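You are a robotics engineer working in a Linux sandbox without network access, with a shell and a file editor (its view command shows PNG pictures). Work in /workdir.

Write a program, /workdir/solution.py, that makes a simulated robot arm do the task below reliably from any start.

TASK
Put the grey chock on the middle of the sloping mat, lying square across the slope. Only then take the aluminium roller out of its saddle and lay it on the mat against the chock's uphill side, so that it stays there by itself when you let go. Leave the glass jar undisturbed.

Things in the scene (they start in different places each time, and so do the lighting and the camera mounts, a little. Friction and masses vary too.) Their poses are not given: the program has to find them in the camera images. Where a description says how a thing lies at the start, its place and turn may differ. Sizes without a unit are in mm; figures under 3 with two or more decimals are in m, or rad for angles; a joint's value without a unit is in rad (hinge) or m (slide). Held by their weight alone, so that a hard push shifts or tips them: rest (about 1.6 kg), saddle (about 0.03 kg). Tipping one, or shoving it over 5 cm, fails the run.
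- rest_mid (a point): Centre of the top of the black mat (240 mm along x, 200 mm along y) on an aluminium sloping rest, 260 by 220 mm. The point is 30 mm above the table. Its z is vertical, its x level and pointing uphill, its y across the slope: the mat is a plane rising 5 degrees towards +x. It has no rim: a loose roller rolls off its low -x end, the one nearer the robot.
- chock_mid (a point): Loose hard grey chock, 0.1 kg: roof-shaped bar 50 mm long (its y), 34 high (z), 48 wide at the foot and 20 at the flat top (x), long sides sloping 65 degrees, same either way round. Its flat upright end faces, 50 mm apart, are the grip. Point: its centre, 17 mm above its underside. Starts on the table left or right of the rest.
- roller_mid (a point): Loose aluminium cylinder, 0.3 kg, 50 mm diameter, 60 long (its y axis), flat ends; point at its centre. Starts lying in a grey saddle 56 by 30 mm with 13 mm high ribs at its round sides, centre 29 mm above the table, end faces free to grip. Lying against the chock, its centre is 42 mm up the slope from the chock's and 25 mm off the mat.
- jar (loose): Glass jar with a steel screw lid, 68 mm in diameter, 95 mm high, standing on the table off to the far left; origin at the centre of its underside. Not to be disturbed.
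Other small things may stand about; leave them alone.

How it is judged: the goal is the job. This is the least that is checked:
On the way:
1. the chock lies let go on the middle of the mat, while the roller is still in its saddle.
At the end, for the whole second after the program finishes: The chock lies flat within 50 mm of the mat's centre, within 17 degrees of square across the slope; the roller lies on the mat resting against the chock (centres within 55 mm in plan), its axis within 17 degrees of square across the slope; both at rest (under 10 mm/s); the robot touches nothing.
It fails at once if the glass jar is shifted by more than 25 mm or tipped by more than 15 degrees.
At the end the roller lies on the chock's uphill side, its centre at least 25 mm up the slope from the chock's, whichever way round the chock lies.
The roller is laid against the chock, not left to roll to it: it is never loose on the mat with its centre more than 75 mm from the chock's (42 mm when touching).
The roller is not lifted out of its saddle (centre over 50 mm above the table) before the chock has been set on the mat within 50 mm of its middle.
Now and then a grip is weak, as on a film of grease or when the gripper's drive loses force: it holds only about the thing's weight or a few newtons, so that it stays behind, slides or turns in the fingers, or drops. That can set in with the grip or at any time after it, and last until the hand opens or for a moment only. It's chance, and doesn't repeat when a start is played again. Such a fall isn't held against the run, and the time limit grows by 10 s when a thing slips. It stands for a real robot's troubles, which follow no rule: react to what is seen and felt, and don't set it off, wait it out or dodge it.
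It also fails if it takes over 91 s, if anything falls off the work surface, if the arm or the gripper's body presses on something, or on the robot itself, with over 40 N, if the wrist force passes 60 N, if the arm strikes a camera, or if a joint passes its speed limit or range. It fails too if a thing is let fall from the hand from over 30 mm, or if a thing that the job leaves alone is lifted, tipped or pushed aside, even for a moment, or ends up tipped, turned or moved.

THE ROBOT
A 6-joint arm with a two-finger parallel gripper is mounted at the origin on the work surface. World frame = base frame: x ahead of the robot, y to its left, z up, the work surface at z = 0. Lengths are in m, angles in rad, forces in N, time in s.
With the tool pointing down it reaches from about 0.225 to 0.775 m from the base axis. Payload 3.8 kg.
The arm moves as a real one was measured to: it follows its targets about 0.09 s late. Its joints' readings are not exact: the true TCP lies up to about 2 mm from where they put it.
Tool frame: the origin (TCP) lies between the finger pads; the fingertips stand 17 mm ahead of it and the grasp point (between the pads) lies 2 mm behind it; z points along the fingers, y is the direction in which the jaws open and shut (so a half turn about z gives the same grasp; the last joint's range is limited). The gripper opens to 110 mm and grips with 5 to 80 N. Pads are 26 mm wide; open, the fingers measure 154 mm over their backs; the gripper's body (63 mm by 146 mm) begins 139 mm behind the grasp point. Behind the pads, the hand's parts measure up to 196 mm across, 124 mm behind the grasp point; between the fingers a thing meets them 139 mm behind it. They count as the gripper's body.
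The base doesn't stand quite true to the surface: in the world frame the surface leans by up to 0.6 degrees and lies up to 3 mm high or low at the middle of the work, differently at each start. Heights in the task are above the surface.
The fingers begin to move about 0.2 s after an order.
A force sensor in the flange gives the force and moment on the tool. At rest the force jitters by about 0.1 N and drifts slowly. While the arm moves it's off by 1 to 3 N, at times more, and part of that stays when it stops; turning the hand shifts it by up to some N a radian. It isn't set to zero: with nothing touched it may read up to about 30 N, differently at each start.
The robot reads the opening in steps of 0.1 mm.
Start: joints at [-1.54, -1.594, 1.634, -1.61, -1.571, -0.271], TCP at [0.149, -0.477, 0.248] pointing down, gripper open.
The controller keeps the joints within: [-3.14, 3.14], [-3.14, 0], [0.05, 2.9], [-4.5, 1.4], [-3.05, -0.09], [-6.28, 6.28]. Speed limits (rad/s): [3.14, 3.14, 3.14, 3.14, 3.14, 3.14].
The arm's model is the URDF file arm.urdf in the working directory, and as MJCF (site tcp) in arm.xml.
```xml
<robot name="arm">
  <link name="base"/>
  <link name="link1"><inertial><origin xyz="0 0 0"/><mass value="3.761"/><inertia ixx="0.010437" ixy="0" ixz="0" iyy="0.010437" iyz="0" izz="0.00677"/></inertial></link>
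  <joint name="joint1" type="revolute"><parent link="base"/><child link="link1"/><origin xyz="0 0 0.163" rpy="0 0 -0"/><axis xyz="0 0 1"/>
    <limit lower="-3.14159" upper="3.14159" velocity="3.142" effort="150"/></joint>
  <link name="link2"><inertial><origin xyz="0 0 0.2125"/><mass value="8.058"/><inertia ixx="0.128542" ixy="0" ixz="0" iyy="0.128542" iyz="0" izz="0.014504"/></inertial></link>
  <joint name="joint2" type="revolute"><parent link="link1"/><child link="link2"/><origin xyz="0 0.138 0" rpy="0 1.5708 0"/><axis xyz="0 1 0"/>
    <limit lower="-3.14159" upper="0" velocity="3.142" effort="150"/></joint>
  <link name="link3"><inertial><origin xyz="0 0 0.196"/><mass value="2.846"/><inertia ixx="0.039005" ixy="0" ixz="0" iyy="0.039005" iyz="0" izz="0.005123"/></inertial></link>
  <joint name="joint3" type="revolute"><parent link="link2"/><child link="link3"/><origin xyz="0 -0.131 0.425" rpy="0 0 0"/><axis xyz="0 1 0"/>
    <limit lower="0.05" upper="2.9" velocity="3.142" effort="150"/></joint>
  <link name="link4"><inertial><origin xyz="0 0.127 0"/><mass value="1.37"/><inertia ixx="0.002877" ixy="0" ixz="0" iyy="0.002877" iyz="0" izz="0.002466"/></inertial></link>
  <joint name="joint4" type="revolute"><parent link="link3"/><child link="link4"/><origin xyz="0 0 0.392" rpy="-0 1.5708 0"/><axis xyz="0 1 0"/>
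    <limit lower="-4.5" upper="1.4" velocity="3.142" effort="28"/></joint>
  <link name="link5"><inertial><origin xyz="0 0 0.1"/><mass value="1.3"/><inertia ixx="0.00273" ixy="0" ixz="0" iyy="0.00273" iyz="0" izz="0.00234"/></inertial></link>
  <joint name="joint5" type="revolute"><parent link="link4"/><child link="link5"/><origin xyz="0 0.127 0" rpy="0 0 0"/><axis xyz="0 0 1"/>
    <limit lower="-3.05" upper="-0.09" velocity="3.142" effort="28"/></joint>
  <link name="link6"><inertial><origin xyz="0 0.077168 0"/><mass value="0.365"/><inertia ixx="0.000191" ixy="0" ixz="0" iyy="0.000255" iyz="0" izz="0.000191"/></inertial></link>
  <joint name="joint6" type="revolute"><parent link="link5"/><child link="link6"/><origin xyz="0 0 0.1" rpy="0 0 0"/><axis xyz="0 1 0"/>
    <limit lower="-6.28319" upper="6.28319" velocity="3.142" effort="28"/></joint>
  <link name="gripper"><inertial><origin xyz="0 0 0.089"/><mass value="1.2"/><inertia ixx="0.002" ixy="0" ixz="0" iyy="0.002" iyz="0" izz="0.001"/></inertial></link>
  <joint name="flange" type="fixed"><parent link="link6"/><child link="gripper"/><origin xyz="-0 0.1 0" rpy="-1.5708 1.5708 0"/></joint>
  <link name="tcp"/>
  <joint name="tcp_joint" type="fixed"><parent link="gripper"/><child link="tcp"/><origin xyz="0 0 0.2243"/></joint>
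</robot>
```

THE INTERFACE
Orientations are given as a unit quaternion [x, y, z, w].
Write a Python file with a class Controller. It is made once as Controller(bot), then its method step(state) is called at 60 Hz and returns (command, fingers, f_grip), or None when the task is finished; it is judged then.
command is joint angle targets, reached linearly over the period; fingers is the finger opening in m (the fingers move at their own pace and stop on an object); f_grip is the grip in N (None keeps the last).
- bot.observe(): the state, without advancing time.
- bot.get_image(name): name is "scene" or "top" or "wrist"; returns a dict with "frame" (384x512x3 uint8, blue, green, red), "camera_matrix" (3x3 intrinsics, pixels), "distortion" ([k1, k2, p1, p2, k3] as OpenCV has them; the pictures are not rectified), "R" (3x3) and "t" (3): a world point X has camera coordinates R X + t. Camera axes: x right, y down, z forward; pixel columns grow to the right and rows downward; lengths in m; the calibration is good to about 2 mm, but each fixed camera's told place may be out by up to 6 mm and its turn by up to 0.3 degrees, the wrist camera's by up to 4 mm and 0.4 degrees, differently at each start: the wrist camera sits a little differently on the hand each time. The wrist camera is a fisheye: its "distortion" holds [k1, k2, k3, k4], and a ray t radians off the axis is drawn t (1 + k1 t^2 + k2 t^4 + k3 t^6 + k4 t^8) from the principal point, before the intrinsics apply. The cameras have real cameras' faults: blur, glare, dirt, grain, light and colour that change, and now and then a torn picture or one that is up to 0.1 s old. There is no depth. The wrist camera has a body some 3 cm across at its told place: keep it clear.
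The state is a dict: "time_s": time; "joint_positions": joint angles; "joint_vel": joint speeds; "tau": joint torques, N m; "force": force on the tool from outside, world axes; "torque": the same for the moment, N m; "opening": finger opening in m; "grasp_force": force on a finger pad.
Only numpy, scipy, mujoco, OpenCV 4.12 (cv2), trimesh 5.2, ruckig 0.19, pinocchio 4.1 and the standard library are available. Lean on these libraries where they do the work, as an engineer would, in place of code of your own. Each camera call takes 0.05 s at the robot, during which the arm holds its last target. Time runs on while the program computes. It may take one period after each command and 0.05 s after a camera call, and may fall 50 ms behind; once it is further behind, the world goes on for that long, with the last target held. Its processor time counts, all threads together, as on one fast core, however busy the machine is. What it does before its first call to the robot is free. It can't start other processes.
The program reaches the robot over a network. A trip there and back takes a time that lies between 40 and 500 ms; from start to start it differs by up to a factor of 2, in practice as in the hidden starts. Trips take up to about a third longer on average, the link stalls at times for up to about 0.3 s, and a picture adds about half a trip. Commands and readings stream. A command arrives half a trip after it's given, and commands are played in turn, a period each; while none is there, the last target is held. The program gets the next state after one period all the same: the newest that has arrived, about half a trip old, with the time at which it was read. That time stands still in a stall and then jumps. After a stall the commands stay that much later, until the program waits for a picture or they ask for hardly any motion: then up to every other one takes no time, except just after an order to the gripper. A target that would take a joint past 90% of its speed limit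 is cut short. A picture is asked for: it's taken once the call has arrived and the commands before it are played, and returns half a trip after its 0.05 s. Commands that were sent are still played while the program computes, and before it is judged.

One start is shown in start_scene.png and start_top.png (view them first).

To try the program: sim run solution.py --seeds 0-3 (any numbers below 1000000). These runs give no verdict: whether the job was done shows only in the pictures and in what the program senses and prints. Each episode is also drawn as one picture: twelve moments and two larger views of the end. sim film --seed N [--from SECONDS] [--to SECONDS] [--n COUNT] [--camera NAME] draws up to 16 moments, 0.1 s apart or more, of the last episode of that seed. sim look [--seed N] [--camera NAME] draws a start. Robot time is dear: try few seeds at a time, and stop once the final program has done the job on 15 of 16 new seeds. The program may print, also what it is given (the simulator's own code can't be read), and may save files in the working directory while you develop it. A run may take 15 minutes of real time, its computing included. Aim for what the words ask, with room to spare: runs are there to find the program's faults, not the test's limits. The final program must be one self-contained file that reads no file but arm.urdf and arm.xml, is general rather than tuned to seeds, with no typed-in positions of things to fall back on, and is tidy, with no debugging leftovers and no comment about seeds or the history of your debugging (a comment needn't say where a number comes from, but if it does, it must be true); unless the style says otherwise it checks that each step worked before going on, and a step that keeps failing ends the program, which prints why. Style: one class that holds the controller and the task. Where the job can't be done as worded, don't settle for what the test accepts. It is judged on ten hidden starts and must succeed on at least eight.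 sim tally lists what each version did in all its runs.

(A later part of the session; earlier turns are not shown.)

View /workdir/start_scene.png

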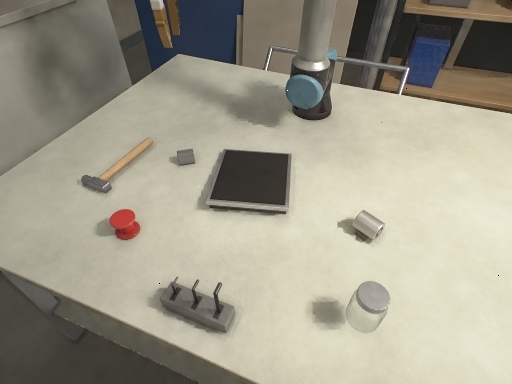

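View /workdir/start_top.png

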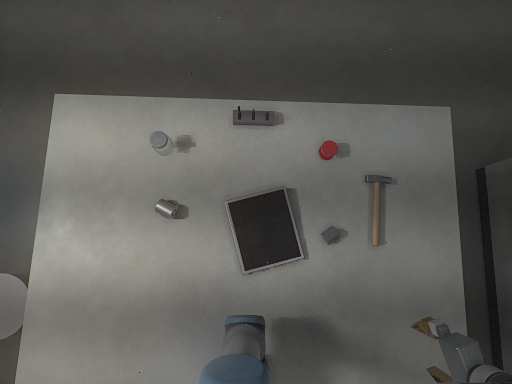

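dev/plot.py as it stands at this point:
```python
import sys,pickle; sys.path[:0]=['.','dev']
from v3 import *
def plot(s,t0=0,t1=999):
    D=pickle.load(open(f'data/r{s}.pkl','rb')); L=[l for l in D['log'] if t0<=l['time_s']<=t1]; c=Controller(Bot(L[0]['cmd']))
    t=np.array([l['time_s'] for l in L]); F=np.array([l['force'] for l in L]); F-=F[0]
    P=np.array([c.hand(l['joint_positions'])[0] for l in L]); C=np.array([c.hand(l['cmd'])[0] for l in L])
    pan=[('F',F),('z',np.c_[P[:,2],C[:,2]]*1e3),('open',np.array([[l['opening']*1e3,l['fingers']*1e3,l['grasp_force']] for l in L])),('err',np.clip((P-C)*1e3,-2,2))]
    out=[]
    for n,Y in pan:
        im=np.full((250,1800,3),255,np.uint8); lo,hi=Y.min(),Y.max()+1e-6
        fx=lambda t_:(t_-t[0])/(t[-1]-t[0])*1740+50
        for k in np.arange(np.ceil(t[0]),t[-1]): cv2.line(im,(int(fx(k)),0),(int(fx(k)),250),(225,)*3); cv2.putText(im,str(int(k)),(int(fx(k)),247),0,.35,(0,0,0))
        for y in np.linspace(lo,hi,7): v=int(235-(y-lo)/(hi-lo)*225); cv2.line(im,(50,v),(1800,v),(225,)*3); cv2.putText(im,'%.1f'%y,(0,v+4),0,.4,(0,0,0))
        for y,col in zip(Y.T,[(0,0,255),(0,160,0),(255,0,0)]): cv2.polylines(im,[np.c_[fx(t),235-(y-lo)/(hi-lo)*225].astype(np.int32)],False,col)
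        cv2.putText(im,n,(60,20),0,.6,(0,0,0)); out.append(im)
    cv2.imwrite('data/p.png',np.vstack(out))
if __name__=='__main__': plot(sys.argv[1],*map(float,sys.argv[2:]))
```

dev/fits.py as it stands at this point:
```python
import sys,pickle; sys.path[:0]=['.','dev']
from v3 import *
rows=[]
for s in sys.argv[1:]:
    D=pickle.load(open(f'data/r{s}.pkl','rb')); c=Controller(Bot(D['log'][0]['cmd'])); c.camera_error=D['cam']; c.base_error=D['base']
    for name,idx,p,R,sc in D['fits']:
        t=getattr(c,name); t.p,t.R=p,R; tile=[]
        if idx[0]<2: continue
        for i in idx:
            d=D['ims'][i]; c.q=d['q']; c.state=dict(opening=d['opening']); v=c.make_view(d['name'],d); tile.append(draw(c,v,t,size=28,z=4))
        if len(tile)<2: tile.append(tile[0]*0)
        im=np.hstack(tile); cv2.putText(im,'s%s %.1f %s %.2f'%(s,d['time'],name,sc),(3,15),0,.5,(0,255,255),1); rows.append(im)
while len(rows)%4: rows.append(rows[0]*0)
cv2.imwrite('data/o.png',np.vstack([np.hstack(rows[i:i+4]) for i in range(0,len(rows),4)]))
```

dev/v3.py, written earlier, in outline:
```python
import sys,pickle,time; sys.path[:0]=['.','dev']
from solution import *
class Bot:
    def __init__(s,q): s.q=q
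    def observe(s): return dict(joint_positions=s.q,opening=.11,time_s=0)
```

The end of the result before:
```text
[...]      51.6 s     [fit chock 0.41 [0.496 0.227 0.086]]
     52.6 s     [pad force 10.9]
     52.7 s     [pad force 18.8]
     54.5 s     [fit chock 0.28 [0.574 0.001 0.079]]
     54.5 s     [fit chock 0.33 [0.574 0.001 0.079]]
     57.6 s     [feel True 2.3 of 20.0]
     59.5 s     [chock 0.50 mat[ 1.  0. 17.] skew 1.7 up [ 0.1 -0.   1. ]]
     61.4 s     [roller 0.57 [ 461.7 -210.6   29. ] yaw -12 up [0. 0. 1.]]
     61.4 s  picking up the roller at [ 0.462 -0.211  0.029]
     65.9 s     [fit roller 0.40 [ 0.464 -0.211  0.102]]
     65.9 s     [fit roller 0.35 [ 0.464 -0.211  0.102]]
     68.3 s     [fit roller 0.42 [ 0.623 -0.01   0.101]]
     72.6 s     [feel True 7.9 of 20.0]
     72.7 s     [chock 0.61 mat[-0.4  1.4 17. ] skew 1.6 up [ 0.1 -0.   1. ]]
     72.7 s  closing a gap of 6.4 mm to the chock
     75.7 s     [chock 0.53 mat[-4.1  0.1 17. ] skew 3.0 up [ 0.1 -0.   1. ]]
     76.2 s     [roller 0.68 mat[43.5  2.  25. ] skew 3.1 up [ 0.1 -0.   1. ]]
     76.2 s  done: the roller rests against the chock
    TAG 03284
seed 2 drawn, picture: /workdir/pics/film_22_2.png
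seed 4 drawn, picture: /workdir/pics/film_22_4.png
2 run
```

```bash
cd /workdir; python dev/plot.py 2 63 83; python dev/fits.py 2 4
```

View /workdir/data/p.png

View /workdir/data/o.png

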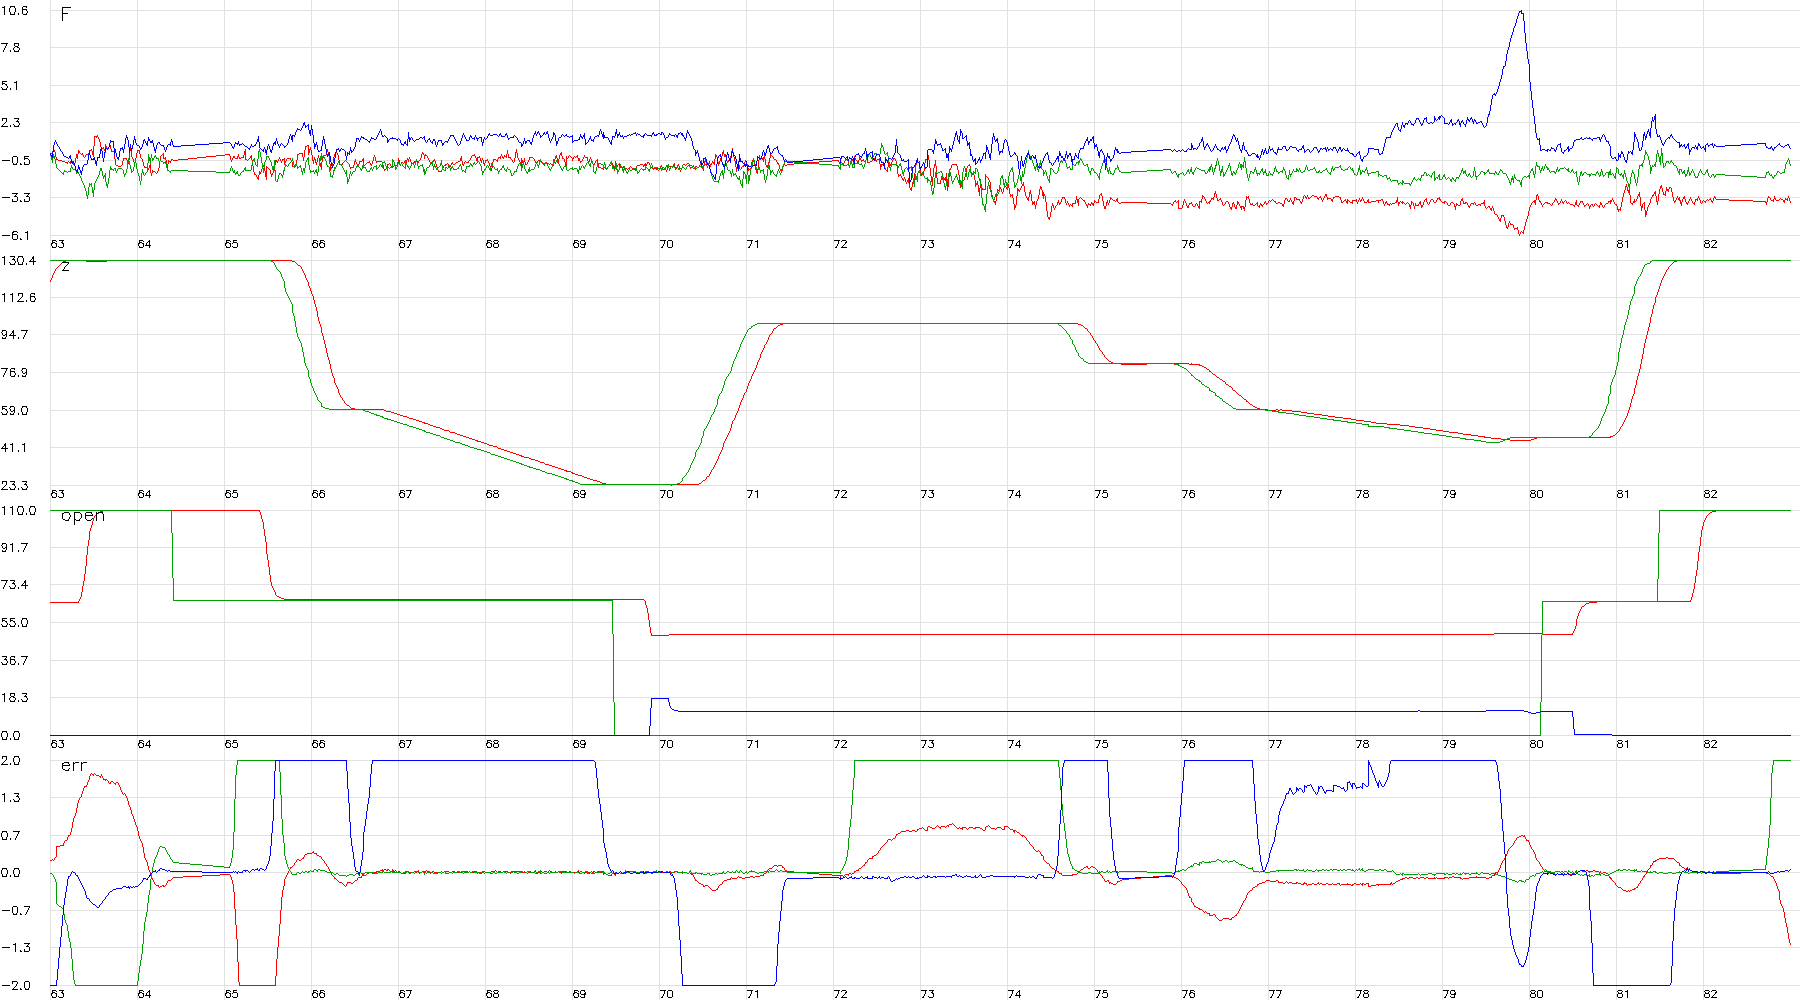

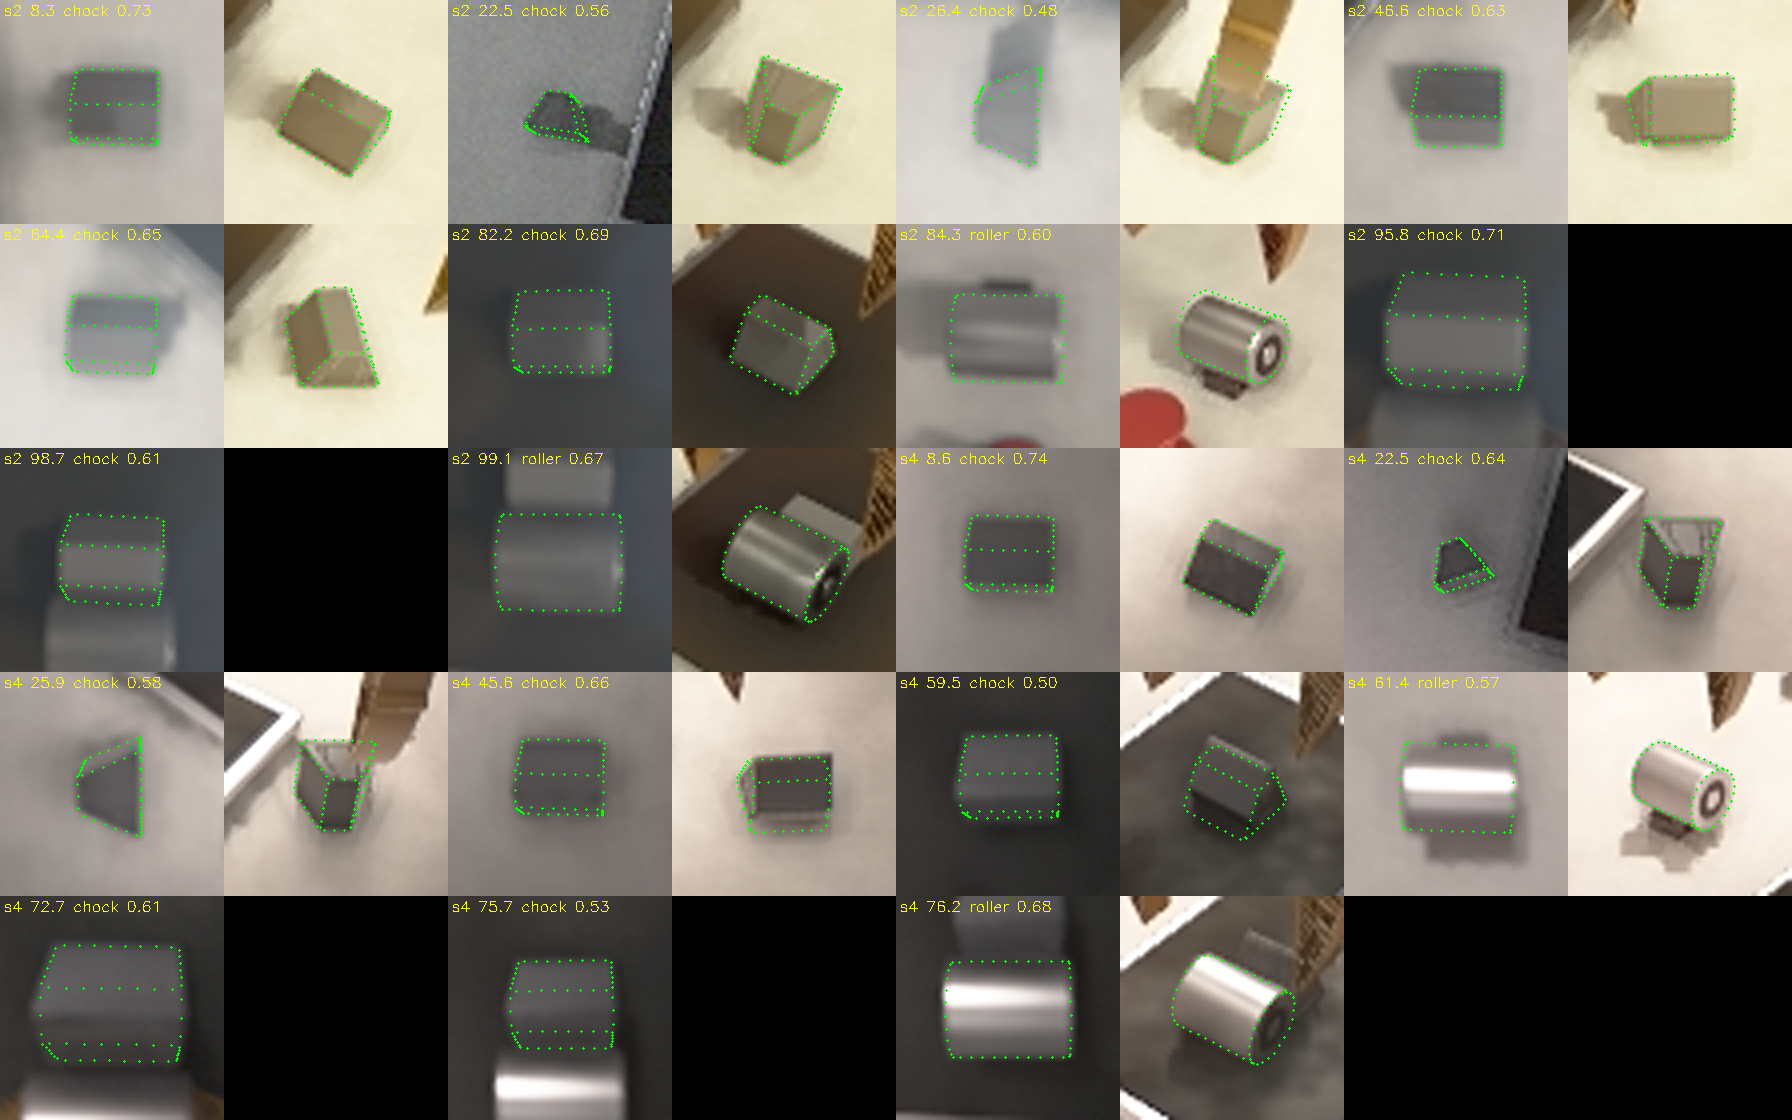

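```bash
cd /workdir; cat > dev/att.py <<'E'
import sys,pickle; sys.path[:0]=['.','dev']
from v3 import *
np.set_printoptions(suppress=True,precision=2,linewidth=200)
def sharp(c,t,vs,sig=.7,wc=.4):
    out=[]
    for v in vs:
        pt,pix,n,w=c.outline(v,t,t.p,t.R,c.camera(v))
        steps=np.arange(-2,2.01,.25); pr=pix[:,None]+steps[:,None]*n[:,None]
        sl=np.abs((c.sample(v.gradient,pr)*n[:,None]).sum(2))
        peak=(sl==ndimage.maximum_filter1d(sl,3,axis=1)); peak[:,[0,-1]]=False
        g=(c.sample(v.grain,pr)*np.c_[n[:,0]**2-n[:,1]**2,2*n.prod(1)][:,None]).sum(2)
        m=(peak*g*np.exp(-.5*(steps/sig)**2)).max(1); w=w*c.sample(v.clear,pix[None])[0]
        out.append(m@w/w.sum())
    return np.mean(out)
for s in sys.argv[1:]:
    D=pickle.load(open(f'data/r{s}.pkl','rb')); c=Controller(Bot(D['log'][0]['cmd'])); c.camera_error=D['cam']; c.base_error=D['base']; c.mat.p,c.mat.R=D['things']['mat']
    def V(i):
        d=D['ims'][i]; c.q=d['q']; c.state=dict(opening=d['opening']); return c.make_view(d['name'],d)
    t=c.chock
    for name,idx,p,R,sc in D['fits']:
        if name!='chock' or p[2]>.06: continue
        vs=[V(i) for i in idx]; a=[];b=[];e=[]
        for pose in c.resting_poses(t,p,True)[:4]:
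            f=c.best_fit(t,vs,[pose],.018,slack=.003); a.append(f.score+(.04 if f.R[2,2]<.9 else 0))
            t.p,t.R,t.ground=f.p,f.R,f.ground; c.refine(t,vs)
            fs=[]
            p0=t.p
            for z in(-.002,0,.002):
                t.p=p0+z*EZ; fs.append(sharp(c,t,vs))
            b.append(max(fs))
            e.append(c.best_fit(t,vs,[(p0+z*EZ,f.ground,c.spun(f.R,f.ground[:,2],6,2)) for z in(-.002,0,.002)],.004,step=.001).score+(.04 if f.R[2,2]<.9 else 0))
        print(s,'%5.1f'%D['ims'][idx[0]]['time'],[v.name[0] for v in vs],np.array(a),np.array(e),np.array(b))
E
python dev/att.py 2 4 5 6 7 0 3
```

```text
2   0.1 ['t', 's'] [0.69 0.64 0.51 0.43] [0.7  0.65 0.53 0.44] [0.65 0.48 0.48 0.32]
2   8.3 ['w', 's'] [0.73 0.7  0.45 0.34] [0.74 0.72 0.46 0.32] [0.65 0.51 0.43 0.21]
2  22.5 ['t', 's'] [0.31 0.31 0.43 0.62] [0.3  0.31 0.44 0.63] [0.24 0.24 0.42 0.57]
2  26.4 ['w', 's'] [0.26 0.26 0.28 0.53] [0.27 0.26 0.29 0.54] [0.23 0.27 0.35 0.52]
2  46.6 ['w', 's'] [0.54 0.69 0.41 0.31] [0.56 0.71 0.32 0.3 ] [0.4  0.6  0.26 0.25]
2  64.4 ['w', 's'] [0.66 0.54 0.45 0.33] [0.7  0.55 0.37 0.31] [0.55 0.4  0.26 0.24]
2  82.2 ['w', 's'] [0.68 0.6  0.42 0.27] [0.69 0.59 0.43 0.27] [0.58 0.52 0.33 0.2 ]
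2  95.8 ['w'] [0.71 0.63 0.49 0.38] [0.76 0.63 0.52 0.41] [0.65 0.46 0.4  0.21]
2  98.7 ['w'] [0.61 0.61 0.58 0.4 ] [0.62 0.62 0.59 0.43] [0.52 0.44 0.52 0.3 ]
4   0.1 ['t', 's'] [0.7  0.67 0.57 0.41] [0.7  0.67 0.57 0.41] [0.62 0.5  0.48 0.36]
4   8.6 ['w', 's'] [0.74 0.72 0.48 0.33] [0.75 0.73 0.47 0.26] [0.64 0.58 0.41 0.16]
4  22.5 ['t', 's'] [0.34 0.37 0.48 0.67] [0.33 0.37 0.47 0.66] [0.22 0.22 0.36 0.55]
4  25.9 ['w', 's'] [0.33 0.36 0.45 0.62] [0.35 0.37 0.45 0.62] [0.26 0.29 0.29 0.62]
4  45.6 ['w', 's'] [0.66 0.67 0.52 0.36] [0.67 0.7  0.49 0.37] [0.48 0.54 0.37 0.29]
4  59.5 ['w', 's'] [0.5  0.6  0.46 0.3 ] [0.5  0.64 0.45 0.32] [0.38 0.58 0.43 0.25]
4  72.7 ['w'] [0.61 0.73 0.65 0.43] [0.64 0.76 0.67 0.43] [0.48 0.62 0.58 0.27]
4  75.7 ['w'] [0.52 0.65 0.69 0.51] [0.54 0.67 0.72 0.45] [0.48 0.56 0.49 0.33]
5   0.1 ['t', 's'] [0.72 0.64 0.41 0.32] [0.74 0.66 0.41 0.29] [0.59 0.5  0.4  0.2 ]
5   8.5 ['w', 's'] [0.73 0.59 0.43 0.26] [0.76 0.6  0.41 0.27] [0.6  0.5  0.36 0.2 ]
5  20.9 ['w', 's'] [0.76 0.72 0.49 0.31] [0.78 0.73 0.5  0.34] [0.65 0.58 0.4  0.25]
5  31.4 ['w', 's'] [0.67 0.64 0.39 0.29] [0.7  0.65 0.39 0.28] [0.64 0.55 0.31 0.3 ]
5  56.1 ['w'] [0.75 0.72 0.63 0.5 ] [0.8  0.73 0.69 0.53] [0.68 0.48 0.44 0.29]
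5  58.9 ['w'] [0.71 0.7  0.71 0.54] [0.72 0.7  0.73 0.55] [0.56 0.51 0.5  0.41]
6   0.1 ['t', 's'] [0.7  0.58 0.5  0.47] [0.7  0.53 0.47 0.47] [0.59 0.43 0.39 0.46]
6   8.0 ['w', 's'] [0.66 0.54 0.42 0.41] [0.67 0.55 0.41 0.41] [0.5  0.44 0.25 0.43]
6  22.3 ['w', 's'] [0.64 0.63 0.43 0.34] [0.66 0.64 0.45 0.33] [0.55 0.45 0.39 0.23]
6  35.9 ['t', 's'] [0.72 0.71 0.49 0.38] [0.74 0.73 0.49 0.37] [0.64 0.56 0.42 0.3 ]
6  39.1 ['w'] [0.54 0.55 0.52 0.35] [0.59 0.58 0.55 0.37] [0.36 0.5  0.49 0.29]
7   0.1 ['t', 's'] [0.79 0.77 0.61 0.48] [0.79 0.78 0.61 0.5 ] [0.7  0.58 0.58 0.44]
7   8.5 ['w', 's'] [0.8  0.75 0.56 0.34] [0.81 0.75 0.57 0.31] [0.68 0.55 0.54 0.27]
7  22.0 ['w', 's'] [0.75 0.61 0.51 0.3 ] [0.76 0.61 0.51 0.28] [0.64 0.51 0.43 0.16]
7  34.5 ['w'] [0.68 0.59 0.56 0.42] [0.72 0.6  0.6  0.4 ] [0.55 0.43 0.45 0.24]
7  37.3 ['w'] [0.63 0.59 0.55 0.49] [0.65 0.63 0.56 0.49] [0.54 0.41 0.37 0.25]
0   0.1 ['t', 's'] [0.69 0.58 0.49 0.38] [0.7  0.61 0.49 0.4 ] [0.57 0.42 0.37 0.25]
0   9.1 ['w', 's'] [0.72 0.61 0.45 0.32] [0.74 0.6  0.45 0.29] [0.55 0.46 0.41 0.2 ]
0  23.1 ['w', 's'] [0.77 0.67 0.46 0.29] [0.78 0.68 0.46 0.28] [0.64 0.53 0.42 0.26]
0  37.5 ['w'] [0.77 0.75 0.66 0.54] [0.79 0.75 0.73 0.56] [0.55 0.68 0.49 0.42]
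0  40.4 ['w'] [0.74 0.7  0.73 0.5 ] [0.76 0.73 0.76 0.54] [0.61 0.52 0.5  0.35]
3   0.1 ['t', 's'] [0.66 0.57 0.48 0.42] [0.68 0.59 0.49 0.42] [0.56 0.45 0.43 0.35]
3   8.8 ['w', 's'] [0.67 0.58 0.45 0.33] [0.7  0.58 0.47 0.29] [0.52 0.46 0.39 0.2 ]
3  21.2 ['w', 's'] [0.8  0.75 0.61 0.35] [0.8  0.76 0.63 0.34] [0.64 0.64 0.54 0.28]
3  51.3 ['w'] [0.55 0.44 0.41 0.38] [0.55 0.46 0.47 0.41] [0.46 0.3  0.35 0.28]
3  54.0 ['w'] [0.63 0.57 0.51 0.47] [0.64 0.59 0.54 0.45] [0.58 0.38 0.5  0.24]
```

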